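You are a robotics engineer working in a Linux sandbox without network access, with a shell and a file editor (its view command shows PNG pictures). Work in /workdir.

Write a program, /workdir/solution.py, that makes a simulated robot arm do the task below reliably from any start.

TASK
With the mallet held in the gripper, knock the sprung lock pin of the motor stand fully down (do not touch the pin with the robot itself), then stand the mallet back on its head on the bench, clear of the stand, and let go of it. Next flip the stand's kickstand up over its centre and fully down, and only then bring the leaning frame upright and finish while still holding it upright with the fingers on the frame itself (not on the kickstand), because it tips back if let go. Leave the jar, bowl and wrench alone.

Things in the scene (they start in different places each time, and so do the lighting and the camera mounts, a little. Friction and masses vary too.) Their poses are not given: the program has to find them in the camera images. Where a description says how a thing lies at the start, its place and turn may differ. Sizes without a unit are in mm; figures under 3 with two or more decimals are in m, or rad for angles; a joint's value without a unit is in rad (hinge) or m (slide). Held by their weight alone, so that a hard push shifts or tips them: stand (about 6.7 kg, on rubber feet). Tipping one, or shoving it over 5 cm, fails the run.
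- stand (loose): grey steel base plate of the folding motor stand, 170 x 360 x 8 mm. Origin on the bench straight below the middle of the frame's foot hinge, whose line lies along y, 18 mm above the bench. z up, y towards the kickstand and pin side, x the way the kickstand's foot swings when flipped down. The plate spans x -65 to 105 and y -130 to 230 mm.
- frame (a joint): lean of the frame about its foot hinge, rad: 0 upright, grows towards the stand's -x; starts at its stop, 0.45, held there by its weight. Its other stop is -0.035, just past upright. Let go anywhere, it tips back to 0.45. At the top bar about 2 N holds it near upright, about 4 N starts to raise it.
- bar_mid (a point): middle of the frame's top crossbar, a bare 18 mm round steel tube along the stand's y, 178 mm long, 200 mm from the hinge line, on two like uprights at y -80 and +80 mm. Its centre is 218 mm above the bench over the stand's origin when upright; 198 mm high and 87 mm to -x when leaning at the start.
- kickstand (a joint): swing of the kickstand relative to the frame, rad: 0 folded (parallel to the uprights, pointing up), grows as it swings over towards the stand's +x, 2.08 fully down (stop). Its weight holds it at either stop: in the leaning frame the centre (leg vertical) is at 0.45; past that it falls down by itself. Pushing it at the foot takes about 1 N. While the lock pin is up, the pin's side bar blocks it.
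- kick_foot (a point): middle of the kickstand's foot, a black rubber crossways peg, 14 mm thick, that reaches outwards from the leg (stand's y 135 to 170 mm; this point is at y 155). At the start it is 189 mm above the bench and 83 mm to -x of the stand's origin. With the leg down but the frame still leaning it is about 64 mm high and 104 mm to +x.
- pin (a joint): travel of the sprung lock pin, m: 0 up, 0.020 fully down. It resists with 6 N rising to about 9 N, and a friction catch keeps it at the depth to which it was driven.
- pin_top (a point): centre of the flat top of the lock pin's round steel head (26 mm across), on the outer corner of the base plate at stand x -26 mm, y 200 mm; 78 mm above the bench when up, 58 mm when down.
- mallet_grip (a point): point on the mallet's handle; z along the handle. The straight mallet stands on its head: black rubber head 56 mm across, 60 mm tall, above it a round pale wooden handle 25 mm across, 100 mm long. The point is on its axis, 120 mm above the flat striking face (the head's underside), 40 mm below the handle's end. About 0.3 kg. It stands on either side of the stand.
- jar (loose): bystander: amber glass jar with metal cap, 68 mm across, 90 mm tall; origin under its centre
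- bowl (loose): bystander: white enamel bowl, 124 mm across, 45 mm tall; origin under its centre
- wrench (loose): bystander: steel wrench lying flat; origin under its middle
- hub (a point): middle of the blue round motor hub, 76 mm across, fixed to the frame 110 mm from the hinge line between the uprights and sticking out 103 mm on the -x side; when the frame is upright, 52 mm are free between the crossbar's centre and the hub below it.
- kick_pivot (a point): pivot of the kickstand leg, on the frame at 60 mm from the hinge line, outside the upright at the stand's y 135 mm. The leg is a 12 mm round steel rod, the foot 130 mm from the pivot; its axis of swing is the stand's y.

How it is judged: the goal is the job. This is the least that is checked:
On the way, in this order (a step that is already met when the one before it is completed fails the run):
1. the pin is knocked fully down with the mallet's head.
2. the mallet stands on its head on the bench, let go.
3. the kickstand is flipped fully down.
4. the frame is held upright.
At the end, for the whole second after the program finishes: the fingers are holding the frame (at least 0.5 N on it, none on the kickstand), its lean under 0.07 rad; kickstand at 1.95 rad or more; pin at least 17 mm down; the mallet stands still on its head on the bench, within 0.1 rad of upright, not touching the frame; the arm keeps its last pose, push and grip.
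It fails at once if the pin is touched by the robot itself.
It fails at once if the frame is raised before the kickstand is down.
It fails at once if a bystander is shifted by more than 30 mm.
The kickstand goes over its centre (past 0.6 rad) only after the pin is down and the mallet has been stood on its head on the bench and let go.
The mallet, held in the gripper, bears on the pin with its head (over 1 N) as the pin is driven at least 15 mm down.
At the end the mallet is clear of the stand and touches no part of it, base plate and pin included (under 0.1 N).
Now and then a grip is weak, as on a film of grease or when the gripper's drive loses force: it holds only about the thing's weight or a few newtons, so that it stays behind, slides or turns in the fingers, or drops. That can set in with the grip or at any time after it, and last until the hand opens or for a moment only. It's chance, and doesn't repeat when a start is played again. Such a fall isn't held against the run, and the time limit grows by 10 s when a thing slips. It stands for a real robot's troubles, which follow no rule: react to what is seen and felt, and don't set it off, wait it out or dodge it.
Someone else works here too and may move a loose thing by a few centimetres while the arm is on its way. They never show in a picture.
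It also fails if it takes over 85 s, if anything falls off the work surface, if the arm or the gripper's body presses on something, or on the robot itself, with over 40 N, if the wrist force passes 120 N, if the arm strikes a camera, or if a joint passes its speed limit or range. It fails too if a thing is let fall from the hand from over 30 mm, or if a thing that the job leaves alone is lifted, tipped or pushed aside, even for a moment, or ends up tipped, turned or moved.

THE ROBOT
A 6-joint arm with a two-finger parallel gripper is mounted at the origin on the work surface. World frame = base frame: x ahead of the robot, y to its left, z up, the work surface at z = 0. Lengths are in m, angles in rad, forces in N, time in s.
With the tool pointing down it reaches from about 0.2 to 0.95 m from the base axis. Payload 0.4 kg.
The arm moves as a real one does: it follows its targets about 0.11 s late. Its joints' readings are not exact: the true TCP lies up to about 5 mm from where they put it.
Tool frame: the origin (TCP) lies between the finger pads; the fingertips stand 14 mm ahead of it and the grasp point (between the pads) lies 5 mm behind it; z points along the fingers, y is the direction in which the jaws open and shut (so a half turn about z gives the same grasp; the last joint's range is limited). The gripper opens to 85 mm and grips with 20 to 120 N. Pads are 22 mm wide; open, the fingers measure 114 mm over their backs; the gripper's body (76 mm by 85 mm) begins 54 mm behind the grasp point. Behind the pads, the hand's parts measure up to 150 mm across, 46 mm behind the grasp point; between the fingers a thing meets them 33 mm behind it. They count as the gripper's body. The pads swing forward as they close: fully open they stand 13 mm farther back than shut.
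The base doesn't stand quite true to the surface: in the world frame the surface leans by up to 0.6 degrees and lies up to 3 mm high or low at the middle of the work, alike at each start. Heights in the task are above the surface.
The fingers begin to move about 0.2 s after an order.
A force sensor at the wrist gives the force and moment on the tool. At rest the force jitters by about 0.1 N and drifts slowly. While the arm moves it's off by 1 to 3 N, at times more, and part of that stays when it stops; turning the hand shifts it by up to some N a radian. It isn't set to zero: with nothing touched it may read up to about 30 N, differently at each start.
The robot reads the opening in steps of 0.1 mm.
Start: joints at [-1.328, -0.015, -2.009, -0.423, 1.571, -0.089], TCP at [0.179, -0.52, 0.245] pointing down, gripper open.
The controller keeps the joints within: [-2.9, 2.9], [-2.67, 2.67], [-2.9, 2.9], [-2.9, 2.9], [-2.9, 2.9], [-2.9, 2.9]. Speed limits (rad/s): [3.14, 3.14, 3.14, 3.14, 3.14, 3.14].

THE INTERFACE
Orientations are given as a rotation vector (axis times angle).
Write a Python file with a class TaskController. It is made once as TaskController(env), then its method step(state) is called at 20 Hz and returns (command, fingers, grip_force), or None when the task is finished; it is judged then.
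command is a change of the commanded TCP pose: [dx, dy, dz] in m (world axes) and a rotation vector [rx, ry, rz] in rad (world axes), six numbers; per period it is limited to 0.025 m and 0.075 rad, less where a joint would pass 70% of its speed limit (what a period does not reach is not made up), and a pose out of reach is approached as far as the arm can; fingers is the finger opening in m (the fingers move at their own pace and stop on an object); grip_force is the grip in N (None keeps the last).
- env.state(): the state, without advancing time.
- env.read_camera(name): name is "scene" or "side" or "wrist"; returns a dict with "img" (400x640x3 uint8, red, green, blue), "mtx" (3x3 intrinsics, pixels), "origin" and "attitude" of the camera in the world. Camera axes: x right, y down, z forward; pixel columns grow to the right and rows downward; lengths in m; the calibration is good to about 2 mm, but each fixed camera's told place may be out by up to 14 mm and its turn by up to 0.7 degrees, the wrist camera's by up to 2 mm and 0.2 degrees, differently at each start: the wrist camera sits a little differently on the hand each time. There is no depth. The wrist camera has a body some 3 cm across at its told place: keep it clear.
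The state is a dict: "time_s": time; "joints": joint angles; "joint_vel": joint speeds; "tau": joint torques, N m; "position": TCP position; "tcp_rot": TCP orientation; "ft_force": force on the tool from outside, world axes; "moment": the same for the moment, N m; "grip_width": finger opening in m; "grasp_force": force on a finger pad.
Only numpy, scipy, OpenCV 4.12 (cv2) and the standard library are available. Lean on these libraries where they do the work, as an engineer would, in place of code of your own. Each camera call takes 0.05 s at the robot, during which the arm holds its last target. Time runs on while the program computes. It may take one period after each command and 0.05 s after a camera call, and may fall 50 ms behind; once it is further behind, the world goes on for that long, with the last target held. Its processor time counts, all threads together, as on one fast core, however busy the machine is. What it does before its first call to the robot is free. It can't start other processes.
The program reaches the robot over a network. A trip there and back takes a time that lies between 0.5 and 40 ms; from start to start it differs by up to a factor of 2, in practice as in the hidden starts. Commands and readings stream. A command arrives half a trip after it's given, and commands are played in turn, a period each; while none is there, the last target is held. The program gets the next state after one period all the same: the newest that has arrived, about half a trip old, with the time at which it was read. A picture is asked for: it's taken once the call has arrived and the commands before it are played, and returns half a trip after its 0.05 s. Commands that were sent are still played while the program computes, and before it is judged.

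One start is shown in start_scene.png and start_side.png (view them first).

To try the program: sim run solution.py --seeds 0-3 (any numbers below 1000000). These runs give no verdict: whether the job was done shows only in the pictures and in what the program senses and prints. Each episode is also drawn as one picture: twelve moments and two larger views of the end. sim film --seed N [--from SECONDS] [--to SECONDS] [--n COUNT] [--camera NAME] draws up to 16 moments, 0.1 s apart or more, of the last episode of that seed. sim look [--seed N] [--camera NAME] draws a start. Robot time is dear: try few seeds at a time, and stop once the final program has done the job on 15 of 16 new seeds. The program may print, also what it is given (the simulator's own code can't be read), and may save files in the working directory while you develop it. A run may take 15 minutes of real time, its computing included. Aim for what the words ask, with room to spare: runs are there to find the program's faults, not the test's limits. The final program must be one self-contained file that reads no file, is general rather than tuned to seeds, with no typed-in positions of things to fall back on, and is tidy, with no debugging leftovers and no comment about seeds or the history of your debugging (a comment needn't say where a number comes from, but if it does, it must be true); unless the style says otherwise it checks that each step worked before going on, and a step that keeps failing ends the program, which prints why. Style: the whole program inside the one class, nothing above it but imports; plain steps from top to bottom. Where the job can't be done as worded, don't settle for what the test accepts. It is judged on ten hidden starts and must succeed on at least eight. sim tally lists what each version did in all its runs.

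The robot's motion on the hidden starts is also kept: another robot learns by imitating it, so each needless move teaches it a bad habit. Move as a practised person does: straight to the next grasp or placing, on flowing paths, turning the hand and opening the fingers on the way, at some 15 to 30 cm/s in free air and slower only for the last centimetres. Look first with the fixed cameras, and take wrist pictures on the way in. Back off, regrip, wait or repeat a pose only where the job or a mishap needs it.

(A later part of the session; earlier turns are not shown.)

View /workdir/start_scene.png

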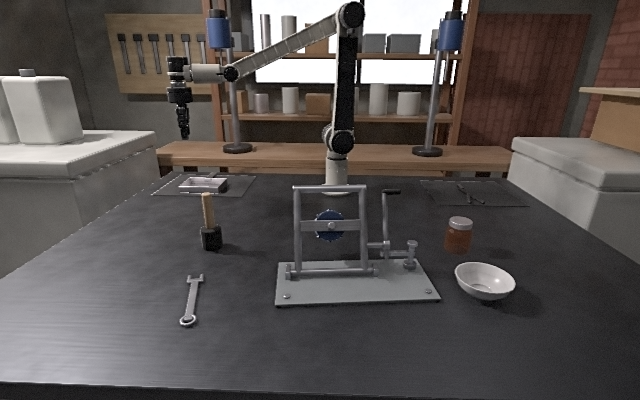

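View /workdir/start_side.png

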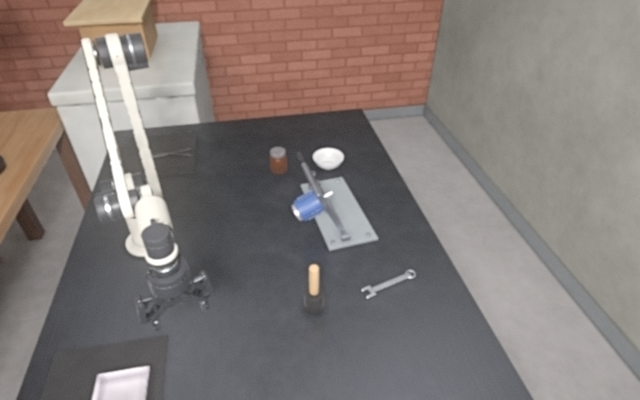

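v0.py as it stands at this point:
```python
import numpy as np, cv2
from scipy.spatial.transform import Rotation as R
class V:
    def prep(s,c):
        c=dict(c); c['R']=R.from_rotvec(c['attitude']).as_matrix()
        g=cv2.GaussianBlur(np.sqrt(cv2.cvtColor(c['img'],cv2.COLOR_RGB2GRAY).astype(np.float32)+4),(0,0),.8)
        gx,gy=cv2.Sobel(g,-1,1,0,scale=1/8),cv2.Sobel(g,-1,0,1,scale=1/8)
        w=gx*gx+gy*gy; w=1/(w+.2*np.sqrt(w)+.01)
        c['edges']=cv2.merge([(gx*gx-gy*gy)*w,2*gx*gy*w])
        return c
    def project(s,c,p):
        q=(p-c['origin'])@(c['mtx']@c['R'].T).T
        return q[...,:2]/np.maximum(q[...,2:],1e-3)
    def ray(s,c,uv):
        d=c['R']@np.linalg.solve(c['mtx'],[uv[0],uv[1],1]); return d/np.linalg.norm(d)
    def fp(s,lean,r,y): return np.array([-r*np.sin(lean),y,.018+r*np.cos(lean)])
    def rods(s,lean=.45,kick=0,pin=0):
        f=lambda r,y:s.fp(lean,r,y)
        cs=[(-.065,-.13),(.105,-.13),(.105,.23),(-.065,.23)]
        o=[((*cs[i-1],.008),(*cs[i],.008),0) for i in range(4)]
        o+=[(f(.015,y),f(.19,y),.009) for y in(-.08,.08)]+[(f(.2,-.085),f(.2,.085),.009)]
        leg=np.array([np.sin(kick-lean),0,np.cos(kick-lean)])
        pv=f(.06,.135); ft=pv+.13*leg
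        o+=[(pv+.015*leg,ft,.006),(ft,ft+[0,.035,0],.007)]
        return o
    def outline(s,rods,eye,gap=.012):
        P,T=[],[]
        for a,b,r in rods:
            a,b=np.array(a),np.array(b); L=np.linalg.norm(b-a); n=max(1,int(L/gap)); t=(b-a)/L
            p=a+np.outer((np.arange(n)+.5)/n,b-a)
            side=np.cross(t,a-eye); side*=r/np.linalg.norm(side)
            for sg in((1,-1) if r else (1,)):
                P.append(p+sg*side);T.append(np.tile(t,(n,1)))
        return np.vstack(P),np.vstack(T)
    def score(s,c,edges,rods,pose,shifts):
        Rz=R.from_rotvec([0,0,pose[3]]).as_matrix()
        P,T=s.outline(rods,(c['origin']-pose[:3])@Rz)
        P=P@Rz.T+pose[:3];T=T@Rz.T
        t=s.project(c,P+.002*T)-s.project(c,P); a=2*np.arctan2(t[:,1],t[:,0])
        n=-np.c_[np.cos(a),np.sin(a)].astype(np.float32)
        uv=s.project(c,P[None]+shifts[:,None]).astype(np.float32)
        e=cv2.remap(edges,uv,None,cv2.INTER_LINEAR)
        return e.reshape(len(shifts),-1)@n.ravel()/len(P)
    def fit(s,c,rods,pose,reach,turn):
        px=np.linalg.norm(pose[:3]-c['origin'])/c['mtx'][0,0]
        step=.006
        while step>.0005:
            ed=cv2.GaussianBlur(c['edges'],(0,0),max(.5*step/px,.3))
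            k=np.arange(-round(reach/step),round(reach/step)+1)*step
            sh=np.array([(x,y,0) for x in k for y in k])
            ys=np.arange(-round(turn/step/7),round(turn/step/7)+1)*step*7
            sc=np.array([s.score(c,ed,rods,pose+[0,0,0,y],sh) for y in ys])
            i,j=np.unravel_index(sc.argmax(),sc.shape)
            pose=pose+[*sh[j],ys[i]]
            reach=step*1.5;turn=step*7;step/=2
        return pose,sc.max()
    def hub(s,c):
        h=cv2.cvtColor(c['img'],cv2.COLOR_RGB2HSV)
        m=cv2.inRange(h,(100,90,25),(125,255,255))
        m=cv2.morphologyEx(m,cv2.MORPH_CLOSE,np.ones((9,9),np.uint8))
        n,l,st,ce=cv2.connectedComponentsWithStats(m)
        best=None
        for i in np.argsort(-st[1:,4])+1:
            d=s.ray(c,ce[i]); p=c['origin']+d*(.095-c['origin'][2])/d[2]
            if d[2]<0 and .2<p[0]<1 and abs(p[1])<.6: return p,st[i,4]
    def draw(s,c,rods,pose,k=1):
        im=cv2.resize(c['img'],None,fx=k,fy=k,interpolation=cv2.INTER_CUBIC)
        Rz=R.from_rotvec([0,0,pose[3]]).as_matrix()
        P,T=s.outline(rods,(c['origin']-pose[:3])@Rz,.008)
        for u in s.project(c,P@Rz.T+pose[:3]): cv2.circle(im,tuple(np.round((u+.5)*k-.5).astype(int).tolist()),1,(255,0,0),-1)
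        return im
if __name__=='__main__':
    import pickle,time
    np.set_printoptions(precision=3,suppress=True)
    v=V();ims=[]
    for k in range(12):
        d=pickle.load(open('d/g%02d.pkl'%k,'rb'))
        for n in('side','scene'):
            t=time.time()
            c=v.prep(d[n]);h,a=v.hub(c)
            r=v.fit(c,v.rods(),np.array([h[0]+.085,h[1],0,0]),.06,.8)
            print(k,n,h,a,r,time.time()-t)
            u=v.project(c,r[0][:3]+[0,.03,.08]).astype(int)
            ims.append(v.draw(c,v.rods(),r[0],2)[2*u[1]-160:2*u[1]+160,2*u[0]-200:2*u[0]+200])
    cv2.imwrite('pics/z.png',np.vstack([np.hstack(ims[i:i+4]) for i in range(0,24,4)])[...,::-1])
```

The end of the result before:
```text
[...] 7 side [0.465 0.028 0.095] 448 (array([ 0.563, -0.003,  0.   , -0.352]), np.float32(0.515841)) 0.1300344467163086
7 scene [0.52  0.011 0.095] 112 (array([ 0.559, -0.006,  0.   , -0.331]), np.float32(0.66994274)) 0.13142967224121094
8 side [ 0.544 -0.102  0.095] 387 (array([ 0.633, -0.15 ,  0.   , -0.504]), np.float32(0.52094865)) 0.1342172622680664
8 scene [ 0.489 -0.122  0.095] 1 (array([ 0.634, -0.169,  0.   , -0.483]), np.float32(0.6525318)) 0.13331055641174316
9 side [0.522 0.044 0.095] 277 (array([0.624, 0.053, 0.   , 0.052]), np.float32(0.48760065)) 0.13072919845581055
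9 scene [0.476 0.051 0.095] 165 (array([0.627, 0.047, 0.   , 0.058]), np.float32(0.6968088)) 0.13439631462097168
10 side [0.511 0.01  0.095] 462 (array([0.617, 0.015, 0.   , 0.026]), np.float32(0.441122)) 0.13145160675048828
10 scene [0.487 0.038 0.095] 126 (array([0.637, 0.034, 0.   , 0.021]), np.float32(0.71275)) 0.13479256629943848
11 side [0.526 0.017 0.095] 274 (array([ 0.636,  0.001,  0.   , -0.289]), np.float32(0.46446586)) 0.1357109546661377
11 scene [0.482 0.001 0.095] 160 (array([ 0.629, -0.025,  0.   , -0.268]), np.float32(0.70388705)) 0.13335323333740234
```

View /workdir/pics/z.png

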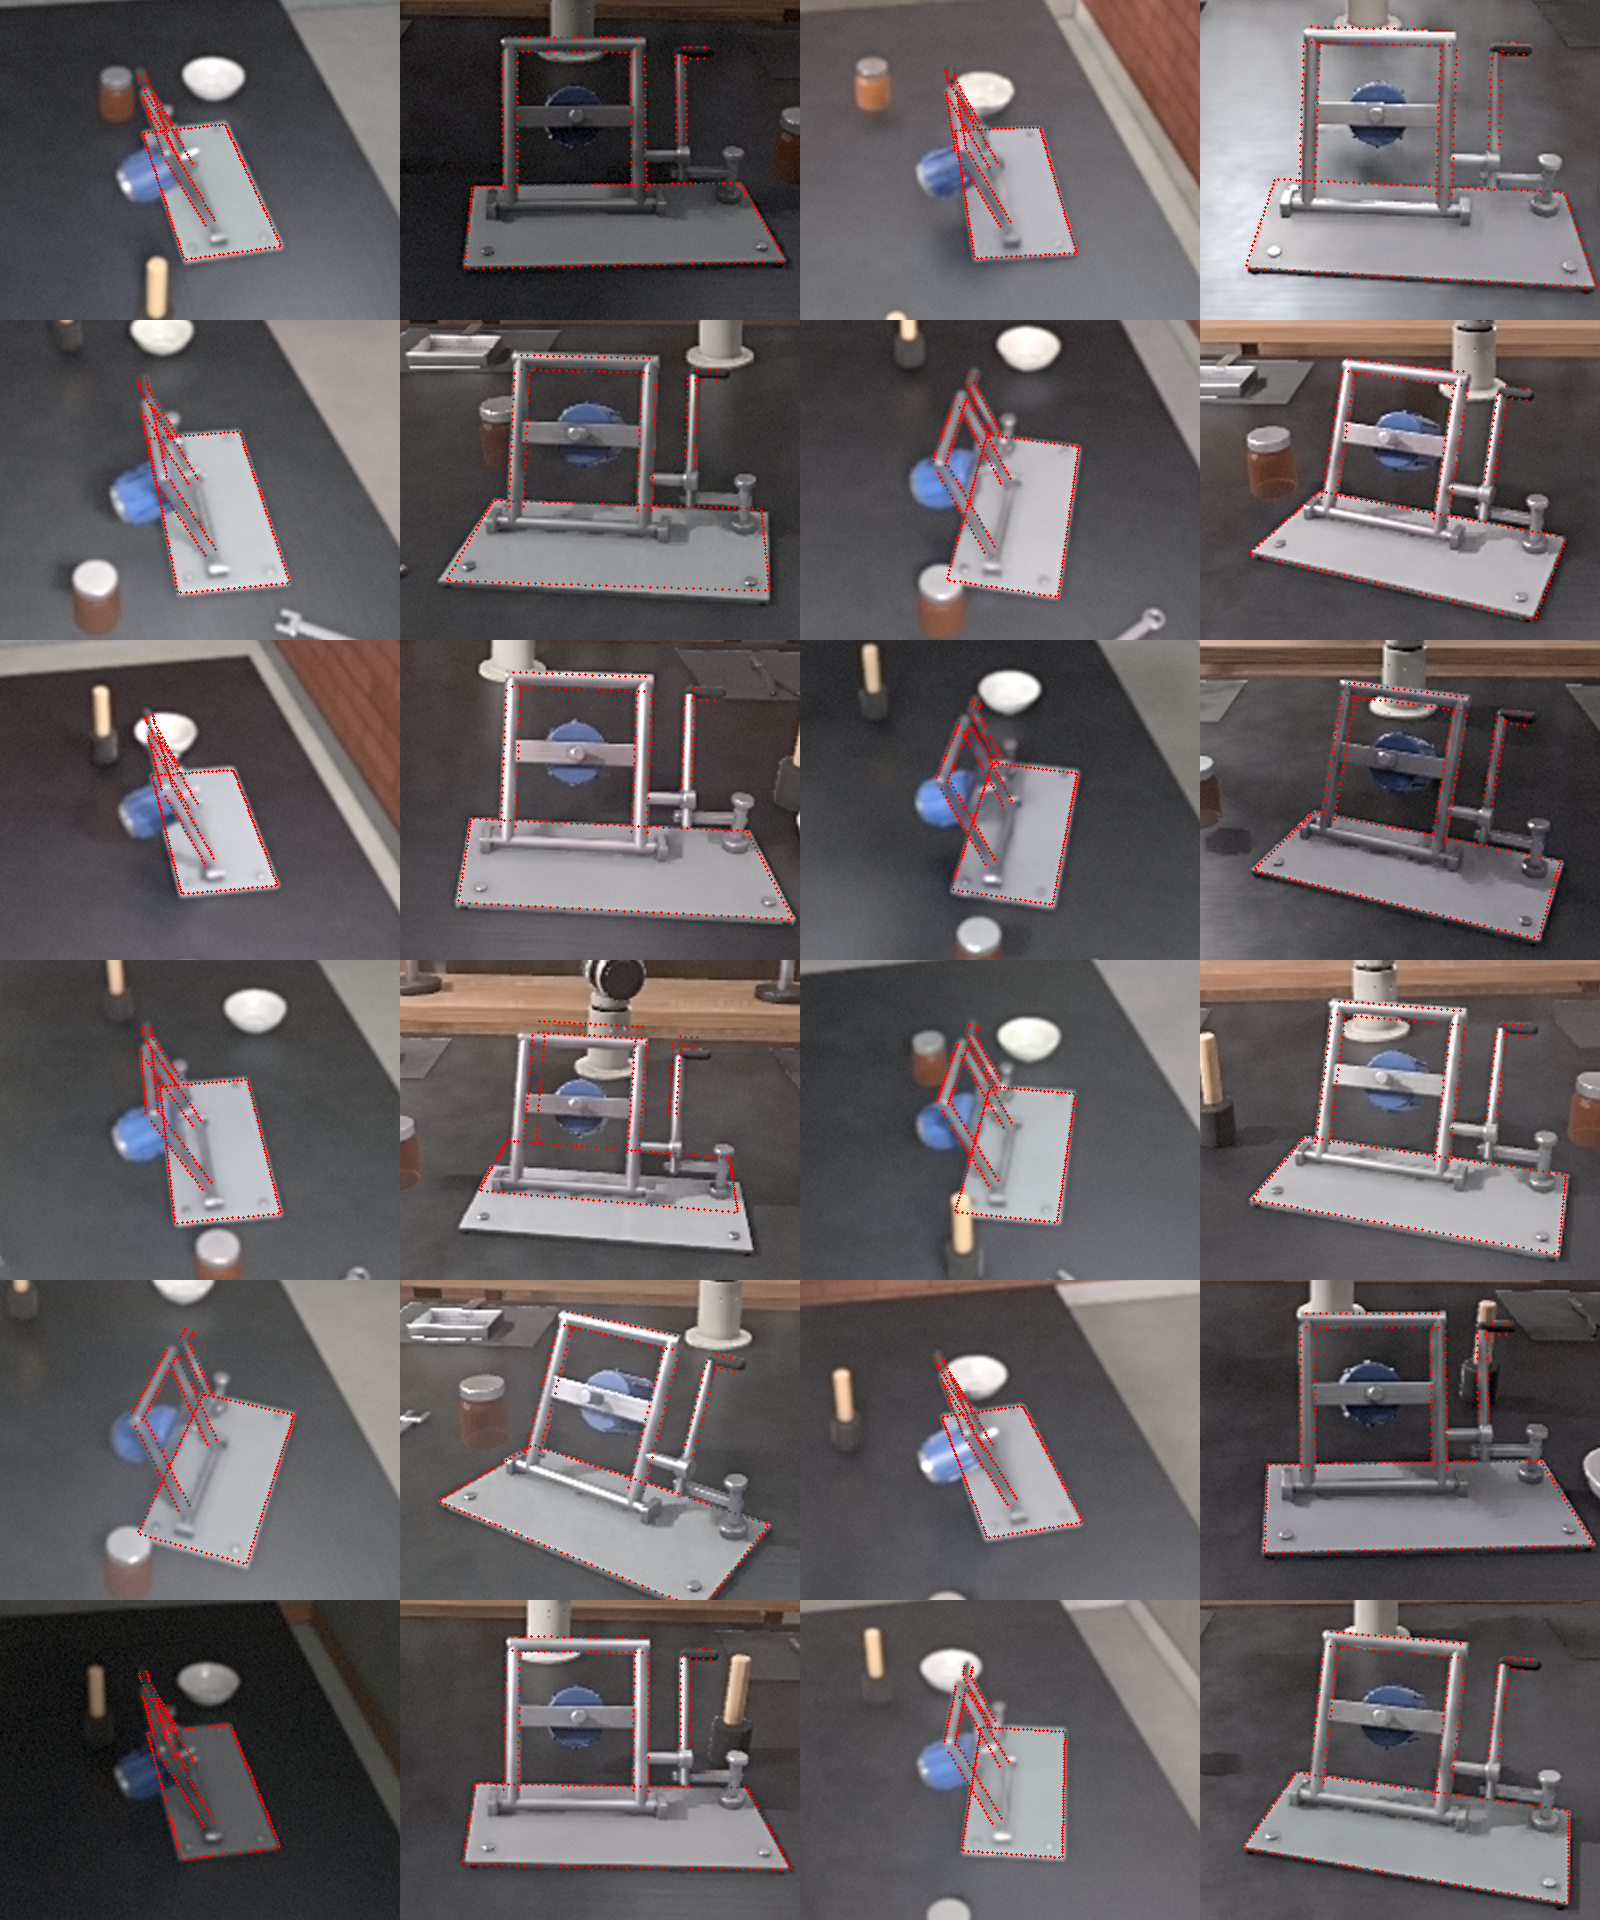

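```bash
cd /workdir; cat > m3.py <<'E'
from v0 import *
import pickle
np.set_printoptions(precision=3,suppress=True)
v=V()
for k in range(12):
    d=pickle.load(open('d/g%02d.pkl'%k,'rb'))
    for n in('side','scene'):
        c=v.prep(d[n])
        h=cv2.cvtColor(c['img'],cv2.COLOR_RGB2HSV)
        m=cv2.inRange(h,(3,55,40),(28,255,255))
        N,l,st,ce=cv2.connectedComponentsWithStats(m)
        for i in range(1,N):
            dd=v.ray(c,ce[i]); p=c['origin']+dd*(.11-c['origin'][2])/dd[2]
            if dd[2]<0 and .2<p[0]<1 and abs(p[1])<.65 and st[i,4]>25:
                print(k,n,p[:2],st[i,2:],np.percentile(h[l==i],[20,50,80],axis=0).T.astype(int).tolist())
E
python3 m3.py
```

```text
0 side [0.488 0.201] [ 20  19 313] [[8, 9, 10], [83, 116, 146], [80, 102, 113]]
0 side [ 0.492 -0.27 ] [ 13  33 368] [[15, 16, 16], [64, 71, 79], [136, 222, 254]]
0 scene [ 0.478 -0.274] [ 15  39 366] [[14, 14, 15], [66, 84, 106], [65, 71, 98]]
0 scene [0.622 0.256] [ 30  29 505] [[8, 8, 9], [105, 142, 162], [44, 48, 54]]
1 side [0.461 0.225] [ 20  21 363] [[8, 10, 11], [78, 107, 140], [123, 155, 183]]
1 side [ 0.43 -0.39] [ 14  33 311] [[13, 13, 14], [65, 83, 101], [120, 158, 170]]
1 scene [ 0.47  -0.361] [ 17  33 298] [[13, 14, 14], [67, 81, 92], [132, 148, 154]]
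1 scene [0.64  0.294] [ 32  31 756] [[9, 10, 10], [82, 124, 143], [98, 107, 115]]
2 side [0.497 0.397] [ 13  28 302] [[13, 14, 14], [66, 76, 82], [76, 155, 228]]
2 side [ 0.432 -0.411] [ 24  21 365] [[7, 8, 8], [74, 91, 99], [113, 123, 130]]
2 scene [0.459 0.41 ] [ 20  40 505] [[12, 13, 13], [66, 82, 90], [69, 125, 177]]
2 scene [ 0.591 -0.299] [ 17  24 330] [[8, 8, 9], [74, 94, 111], [65, 74, 82]]
3 side [0.465 0.385] [ 16  30 382] [[12, 14, 15], [66, 76, 101], [51, 140, 248]]
3 side [ 0.443 -0.389] [ 24  22 424] [[7, 8, 9], [80, 112, 124], [117, 131, 140]]
3 scene [ 0.37  -0.077] [ 20  15 171] [[7, 8, 9], [59, 64, 68], [53, 56, 59]]
3 scene [0.468 0.386] [ 20  38 497] [[11, 13, 14], [66, 81, 96], [79, 137, 223]]
3 scene [ 0.619 -0.249] [ 29  27 625] [[7, 8, 8], [85, 115, 138], [82, 90, 103]]
4 side [0.531 0.431] [ 15  30 358] [[9, 13, 14], [63, 74, 89], [62, 137, 241]]
4 side [ 0.535 -0.377] [ 24  23 407] [[6, 8, 8], [76, 102, 114], [116, 137, 150]]
4 scene [0.495 0.389] [ 47  41 795] [[6, 12, 14], [59, 75, 84], [62, 100, 222]]
4 scene [ 0.696 -0.265] [ 32  32 789] [[7, 8, 9], [91, 128, 146], [77, 97, 115]]
4 scene [0.662 0.369] [ 26  16 107] [[3, 5, 5], [56, 57, 64], [45, 51, 55]]
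4 scene [0.719 0.614] [ 29  25 130] [[8, 8, 9], [56, 60, 66], [46, 49, 53]]
5 side [0.384 0.453] [ 13  28 296] [[15, 16, 17], [64, 71, 78], [61, 142, 213]]
5 side [ 0.473 -0.379] [ 25  21 377] [[7, 8, 8], [77, 98, 109], [96, 108, 115]]
5 scene [0.383 0.416] [ 16  32 313] [[14, 15, 15], [62, 73, 85], [89, 109, 154]]
5 scene [ 0.63  -0.268] [ 25  20 403] [[5, 6, 7], [72, 90, 103], [63, 68, 74]]
6 side [0.449 0.465] [ 13  28 305] [[14, 14, 15], [65, 74, 78], [74, 146, 223]]
6 side [ 0.485 -0.394] [ 24  22 390] [[8, 8, 9], [76, 99, 110], [115, 127, 133]]
6 scene [0.411 0.476] [ 19  37 456] [[13, 14, 14], [65, 79, 87], [95, 151, 225]]
6 scene [ 0.64  -0.265] [ 27  27 602] [[7, 8, 8], [76, 95, 110], [91, 97, 111]]
7 side [0.459 0.174] [ 20  19 285] [[8, 9, 9], [76, 106, 129], [97, 111, 123]]
7 side [ 0.449 -0.24 ] [ 14  32 311] [[15, 16, 16], [63, 72, 81], [137, 229, 254]]
7 scene [ 0.44  -0.238] [ 16  39 427] [[12, 14, 14], [63, 75, 93], [94, 134, 203]]
7 scene [0.626 0.24 ] [ 30  29 703] [[7, 8, 8], [81, 113, 129], [91, 102, 113]]
8 side [0.376 0.41 ] [ 13  29 307] [[15, 16, 16], [66, 73, 77], [84, 158, 222]]
8 side [ 0.474 -0.397] [ 21  17 211] [[6, 6, 7], [59, 63, 65], [120, 124, 127]]
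8 scene [ 0.652 -0.275] [ 25  25 498] [[6, 7, 8], [63, 74, 83], [95, 100, 109]]
9 side [0.357 0.241] [ 14  31 332] [[12, 14, 14], [68, 77, 81], [88, 172, 238]]
9 side [ 0.449 -0.374] [ 25  23 407] [[8, 9, 9], [80, 108, 120], [119, 134, 142]]
9 scene [0.255 0.253] [ 14  15 103] [[10, 12, 13], [61, 70, 90], [56, 95, 134]]
9 scene [ 0.624 -0.247] [ 27  28 598] [[7, 8, 9], [88, 115, 140], [69, 72, 76]]
10 side [ 0.945 -0.387] [ 193  292 4043] [[13, 13, 14], [83, 112, 127], [50, 56, 62]]
10 side [0.451 0.247] [ 11  28 240] [[14, 15, 15], [79, 86, 91], [65, 104, 134]]
10 side [ 0.433 -0.451] [ 26  23 431] [[8, 8, 9], [83, 110, 121], [51, 58, 63]]
10 scene [0.479 0.258] [ 16  38 423] [[12, 13, 13], [63, 75, 84], [90, 142, 210]]
10 scene [ 0.627 -0.293] [ 28  27 612] [[8, 8, 9], [83, 112, 130], [82, 93, 106]]
11 side [0.445 0.405] [ 14  29 305] [[13, 14, 15], [64, 74, 78], [92, 174, 244]]
11 side [ 0.47  -0.396] [ 23  22 388] [[6, 8, 8], [77, 103, 112], [120, 133, 140]]
11 scene [0.433 0.366] [ 17  38 423] [[13, 14, 14], [64, 76, 90], [83, 121, 199]]
11 scene [ 0.627 -0.283] [ 28  28 589] [[7, 8, 9], [88, 116, 140], [72, 76, 83]]
```

```bash
cd /workdir; cat > hover.py <<'E'
import numpy as np, cv2, pickle, os, time
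from scipy.spatial.transform import Rotation as R
exec(open('/workdir/v0.py').read().split("if __name__")[0])
class TaskController(V):
    def __init__(s, env):
        s.env=env; s.g=s.run(); s.log=[]; s.pics=[]; s.strokes=[]; s.f=.085
    def step(s, st):
        s.st=st
        r=next(s.g,None)
        if r is None:
            pickle.dump((s.log,s.pics,s.info),open('/workdir/d/h%d.pkl'%(s.info[0][0]*1e4),'wb'))
            return None
        s.log.append((st,s.p.copy(),s.R.as_rotvec()))
        return r,s.f,60
    def aim(s,p,rot=None,v=.28):
        rot=s.gR if rot is None else rot
        d=np.array(p)-s.gp; w=(rot*s.gR.inv()).as_rotvec()
        T=max(np.linalg.norm(d)/v,np.linalg.norm(w)/1.2,.35)
        n=int(np.ceil(T/.05)); pr=np.convolve(np.ones(n),np.hanning(10)[1:-1]); pr=np.cumsum(pr)/pr.sum()
        s.strokes.append([d,w,list(pr)]); s.gp=np.array(p);s.gR=rot
    def follow(s,left=0):
        while s.strokes and len(s.strokes[-1][2])>left: yield s.tick()
    def tick(s):
        p,r=s.gp.copy(),s.gR
        for d,w,pr in s.strokes[::-1]:
            k=1-pr.pop(0); p-=k*d; r=R.from_rotvec(-k*w)*r
        s.strokes=[x for x in s.strokes if x[2]]
        c=np.r_[p-s.p,(r*s.R.inv()).as_rotvec()]; s.p,s.R=p,r
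        return c
    def pic(s,n='wrist'):
        c=s.env.read_camera(n); s.pics.append((n,c,s.st)); return s.prep(c)
    def down(s,y,tilt=0): return R.from_euler('z',y)*R.from_euler('x',np.pi)
    def run(s):
        s.p=s.gp=s.st['position'].copy(); s.R=s.gR=R.from_rotvec(s.st['tcp_rot'])
        c=s.pic('side'); s.pic('scene'); h,_=s.hub(c)
        S,_=s.fit(c,s.rods(),np.array([h[0]+.1,h[1],0,0]),.05,.8)
        m=cv2.inRange(cv2.cvtColor(c['img'],cv2.COLOR_RGB2HSV),(12,55,80),(25,255,255))
        N,l,st,ce=cv2.connectedComponentsWithStats(m)
        for i in np.argsort(-st[:,4]):
            dd=s.ray(c,ce[i]); M=c['origin']+dd*(.11-c['origin'][2])/dd[2]
            if i and dd[2]<0 and .25<M[0]<.7 and abs(M[1])<.6: break
        s.info=(S,M); print(S,M)
        W=lambda *p:R.from_euler('z',S[3]).apply(p)+S[:3]
        s.f=.06
        s.aim([M[0],M[1],.28],s.down(S[3])); yield from s.follow(7)
        s.pic(); s.aim([M[0],M[1],.20],v=.15); yield from s.follow(6); s.pic(); yield from s.follow()
        for i in range(10): yield s.tick()
        s.pic()
        s.aim([M[0],M[1],.29]); yield from s.follow(7)
        s.f=.025
        s.aim(W(-.026,.2,.28)); yield from s.follow(12); s.pic(); yield from s.follow(4); s.pic(); yield from s.follow()
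        for i in range(10): yield s.tick()
        s.pic();s.pic('scene');s.pic('side')
        s.f=0
        s.aim(W(-.13,.158,.25),s.down(S[3]+np.pi/2)); yield from s.follow()
        for i in range(10): yield s.tick()
        s.pic();s.pic('scene');s.pic('side')
        s.f=.05
        s.aim(W(-.087-.03,0,.27),R.from_euler('z',S[3])*R.from_euler('y',-.45)*s.down(np.pi/2)); yield from s.follow()
        for i in range(10): yield s.tick()
        s.pic();s.pic('scene');s.pic('side')
E
sim run hover.py --seeds 2,7; ls d pics
```

```text
seed 2: ran (12.15 s, 0.1 s of it while the program computed)
  peaks (forces smoothed over 0.04 s; joint_speed as a share of its limit): {'wrist_N': 2.52, 'joint_speed': 0.38}; upsets: ['mallet was moved 19 mm at 2.9 s']
  printed:
    [0.62049041 0.01777743 0.         0.05775   ] [ 0.49200469 -0.27142261  0.11      ]
seed 7: ran (11.82 s, 0.1 s of it while the program computed)
  peaks (forces smoothed over 0.04 s; joint_speed as a share of its limit): {'wrist_N': 2.45, 'joint_speed': 0.37}
  printed:
    [ 0.56328012 -0.00408637  0.         -0.3465    ] [ 0.44885855 -0.24024355  0.11      ]
seed 2 drawn, picture: /workdir/pics/film_14_2.png
seed 7 drawn, picture: /workdir/pics/film_14_7.png
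2 run
d:
g00.pkl
g01.pkl
g02.pkl
g03.pkl
g04.pkl
g05.pkl
g06.pkl
g07.pkl
g08.pkl
g09.pkl
g10.pkl
g11.pkl
h5632.pkl
h6204.pkl

pics:
all_scene.png
all_side.png
film_14_2.png
film_14_7.png
look_1.png
look_2.png
look_3.png
look_4.png
z.png
```

```bash
cd /workdir; cat > m4.py <<'E'
from v0 import *
import pickle
np.set_printoptions(precision=4,suppress=True,linewidth=200)
v=V();ims=[]
for f in('h6204','h5632'):
    log,pics,(S,M)=pickle.load(open(f'd/{f}.pkl','rb'))
    for n,c,st in pics:
        if n=='wrist':
            c=v.prep(c); r=v.fit(c,v.rods(),S,.03,.08); print(st['time_s'],c['origin'],r)
            ims.append(v.draw(c,v.rods(),r[0]))
    for st,p,r in log[::5]:
        print('%.2f'%st['time_s'],p,(st['position']-p)*1e3,(R.from_rotvec(st['tcp_rot'])*R.from_rotvec(r).inv()).as_rotvec(),st['ft_force'].round(1),st['grip_width']) if f=='h6204' else 0
cv2.imwrite('pics/z.png',np.vstack([np.hstack(ims[i:i+3]) for i in range(0,15,3)])[...,::-1])
E
python3 m4.py
```

View /workdir/pics/z.png

View /workdir/pics/film_14_2.png

```text
1.6917 [ 0.5012 -0.3147  0.4049] (array([0.6025, 0.0005, 0.    , 0.0735]), np.float32(0.10983225))
2.3667 [ 0.5587 -0.2529  0.3679] (array([ 0.6025, -0.001 ,  0.    ,  0.0683]), np.float32(0.14346406))
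3.2417 [ 0.5583 -0.2528  0.3328] (array([ 0.6032, -0.001 ,  0.    ,  0.063 ]), np.float32(0.12975599))
5.225 [0.6216 0.0903 0.4139] (array([0.604 , 0.0005, 0.    , 0.0578]), np.float32(0.500892))
5.7083 [0.6427 0.1961 0.4126] (array([0.604 , 0.0005, 0.    , 0.0578]), np.float32(0.45903432))
6.4917 [0.6491 0.2341 0.4127] (array([ 0.6047, -0.001 ,  0.    ,  0.063 ]), np.float32(0.40803322))
8.925 [0.4599 0.2326 0.3827] (array([0.6062, 0.0005, 0.    , 0.0578]), np.float32(0.32192442))
10.6083 [0.4272 0.0722 0.3825] (array([ 0.6062, -0.001 ,  0.    ,  0.0578]), np.float32(0.36191976))
0.00 [ 0.1804 -0.5173  0.2427] [-0.2796 -0.2206 -0.0334] [ 0.      0.     -0.0012] [ -0.7  -6.6 -26. ] 0.085384
0.49 [ 0.2072 -0.4961  0.2459] [-26.9721 -20.8306  -0.9252] [-0.0059  0.0071 -0.1004] [ -6.2  -9.  -26.1] 0.082992
0.74 [ 0.2607 -0.4539  0.2523] [-39.7292 -33.1984  -1.3649] [-0.0091  0.0015 -0.1598] [ -1.   -7.2 -26.4] 0.060008
0.99 [ 0.3145 -0.4114  0.2588] [-38.6897 -32.9467  -1.2324] [-0.0092 -0.0007 -0.1563] [ -0.6  -6.5 -25.2] 0.060008
1.24 [ 0.3683 -0.369   0.2652] [-37.9008 -30.7908  -3.1782] [-0.0026 -0.0049 -0.1547] [ -0.7  -6.6 -26. ] 0.060008
1.49 [ 0.4221 -0.3266  0.2716] [-38.9001 -29.9479  -2.799 ] [-0.002  -0.0064 -0.1547] [  0.1  -7.1 -26.6] 0.060008
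1.82 [ 0.4743 -0.2854  0.2768] [-26.3853 -19.4068   0.1883] [-0.0004 -0.0085 -0.1024] [  0.4  -5.3 -26.7] 0.060008
2.07 [ 0.492  -0.2714  0.2545] [-10.2758  -7.3441  21.0214] [-0.0002 -0.0074 -0.0354] [  0.1  -6.7 -26. ] 0.060008
2.32 [ 0.492  -0.2714  0.2184] [ 0.0856 -2.493  30.2707] [-0.0037 -0.0107 -0.0004] [ -0.5  -6.5 -25.9] 0.060008
2.64 [ 0.492  -0.2714  0.2002] [-0.0794 -2.5291 13.4369] [-0.0038 -0.0095  0.    ] [ -0.6  -7.  -26.4] 0.060008
2.89 [ 0.492  -0.2714  0.2   ] [-0.6254 -2.241   3.113 ] [-0.003  -0.0077 -0.0007] [ -0.9  -6.5 -26.3] 0.060008
3.14 [ 0.492  -0.2714  0.2   ] [-0.6431 -2.2574  2.8879] [-0.0032 -0.0079 -0.001 ] [ -0.7  -6.7 -26.1] 0.060008
3.48 [ 0.492  -0.2714  0.2119] [-0.7302 -2.2248 -9.2293] [-0.0031 -0.0076 -0.0011] [ -0.5  -6.7 -25.9] 0.060008
3.73 [ 0.4924 -0.2695  0.2688] [ -2.7116  -3.3798 -43.2169] [ 0.0019 -0.0003 -0.0016] [ -1.1  -7.2 -26.3] 0.060008
3.98 [ 0.5009 -0.224   0.289 ] [ -9.8951 -42.9942  -9.6533] [-0.0071 -0.003  -0.0093] [ -0.4  -6.4 -25.2] 0.050544
4.22 [ 0.5135 -0.1564  0.2876] [ -9.9537 -54.4112   4.1086] [-0.0086 -0.0071 -0.0121] [ -0.7  -6.5 -25.8] 0.02496
4.47 [ 0.5261 -0.0887  0.2863] [ -8.8604 -51.8864   3.9175] [-0.0026 -0.0083 -0.0089] [ -1.4  -6.  -25.2] 0.02496
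4.72 [ 0.5388 -0.021   0.2849] [ -9.4422 -51.0729   4.2415] [-0.0022 -0.0075 -0.0078] [ -0.2  -6.8 -25.4] 0.02496
4.97 [0.5514 0.0467 0.2835] [-11.312  -50.913    2.1201] [-0.0018 -0.0037 -0.0078] [ -1.2  -7.  -27.2] 0.02496
5.22 [0.564  0.1144 0.2821] [-11.2783 -51.2033   2.2076] [-0.0023 -0.0036 -0.0078] [ -0.4  -6.8 -26.7] 0.02496
5.56 [0.5766 0.1817 0.2807] [ -9.8331 -52.9409   2.8795] [-0.005  -0.0055 -0.0104] [ -1.9  -6.  -25.5] 0.02496
5.89 [0.5829 0.2156 0.28  ] [ -3.6977 -15.7612   2.4548] [-0.0029 -0.0071 -0.0041] [ -0.6  -7.3 -25.9] 0.02496
6.14 [0.583  0.2159 0.28  ] [-1.0003 -3.1229  2.642 ] [-0.0027 -0.0078 -0.0027] [ -0.7  -6.5 -26. ] 0.02496
6.39 [0.583  0.2159 0.28  ] [-0.8573 -2.735   2.6553] [-0.0029 -0.0076 -0.0026] [ -0.4  -6.8 -26.1] 0.02496
6.88 [0.5795 0.2143 0.279 ] [ 2.5716 -0.8426  3.6485] [-0.0028 -0.0075 -0.0533] [ -0.4  -6.8 -25.7] 0.02496
7.12 [0.5623 0.2062 0.2739] [12.7335  4.7421  6.5396] [-0.0025 -0.0069 -0.1917] [  0.4  -6.3 -25.6] 0.000936
7.38 [0.5436 0.1973 0.2683] [13.4691  5.36    6.8526] [-0.0003 -0.0068 -0.2006] [ -1.   -6.3 -25.4] 0.0
7.62 [0.5248 0.1884 0.2628] [13.5034  5.3231  7.0078] [ 0.0019 -0.0063 -0.2009] [ -0.5  -6.9 -25.7] 0.0
7.88 [0.506  0.1796 0.2572] [13.5224  5.2729  7.151 ] [ 0.0039 -0.0052 -0.2008] [ -1.2  -7.1 -25.8] 0.0
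8.12 [0.4878 0.1709 0.2518] [13.0017  4.9505  7.1256] [ 0.0055 -0.0036 -0.1925] [ -0.7  -6.4 -24.9] 0.0
8.38 [0.4816 0.168  0.25  ] [3.3679 0.3732 4.3188] [ 0.0061 -0.0022 -0.0459] [ -1.3  -6.7 -26.2] 0.0
8.62 [0.4816 0.168  0.25  ] [-0.1616 -1.5149  3.0949] [ 0.0069 -0.0026  0.0009] [ -0.9  -7.  -26.1] 0.0
8.88 [0.4816 0.168  0.25  ] [-0.749  -2.291   2.7183] [ 0.0072 -0.0028 -0.    ] [ -0.5  -6.9 -26.1] 0.0
9.36 [0.4846 0.1465 0.2527] [-3.6418 17.2672  0.1598] [ 0.0052  0.0527 -0.0015] [ -0.5  -5.6 -25.5] 0.0
9.61 [0.4936 0.083  0.2608] [-6.773  42.992  -2.9895] [0.0023 0.1251 0.0005] [ -0.6  -7.3 -26.2] 0.032032
9.86 [0.502  0.0232 0.2685] [-5.9783 38.0986 -2.4059] [0.002  0.1131 0.0002] [ -0.5  -6.5 -26.4] 0.050024
10.11 [0.5037 0.011  0.27  ] [-1.9992  0.0433  2.6087] [ 0.0013  0.0135 -0.0066] [ -0.9  -7.9 -26.1] 0.050024
10.36 [0.5037 0.011  0.27  ] [-1.0764 -3.8408  3.6046] [ 0.0052 -0.0045 -0.0016] [ -0.8  -6.8 -26.1] 0.050024
1.6333 [ 0.4621 -0.3145  0.4038] (array([ 0.573 , -0.0146,  0.    , -0.357 ]), np.float32(0.18482436))
2.3 [ 0.5182 -0.2491  0.3676] (array([ 0.5723, -0.0153,  0.    , -0.3465]), np.float32(0.2430287))
3.175 [ 0.5178 -0.2498  0.3328] (array([ 0.5723, -0.0146,  0.    , -0.3412]), np.float32(0.16636112))
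4.9917 [0.6243 0.0427 0.4138] (array([ 0.5738, -0.0146,  0.    , -0.3308]), np.float32(0.50387317))
5.4667 [0.6633 0.1454 0.4129] (array([ 0.5738, -0.0153,  0.    , -0.3308]), np.float32(0.44994172))
6.2333 [0.6756 0.1829 0.4127] (array([ 0.5738, -0.0161,  0.    , -0.3308]), np.float32(0.37990758))
8.6417 [0.501  0.2561 0.3827] (array([ 0.5745, -0.0138,  0.    , -0.3413]), np.float32(0.3426767))
10.3 [0.408  0.1213 0.3825] (array([ 0.5663, -0.0356,  0.    , -0.3307]), np.float32(0.34536067))
```

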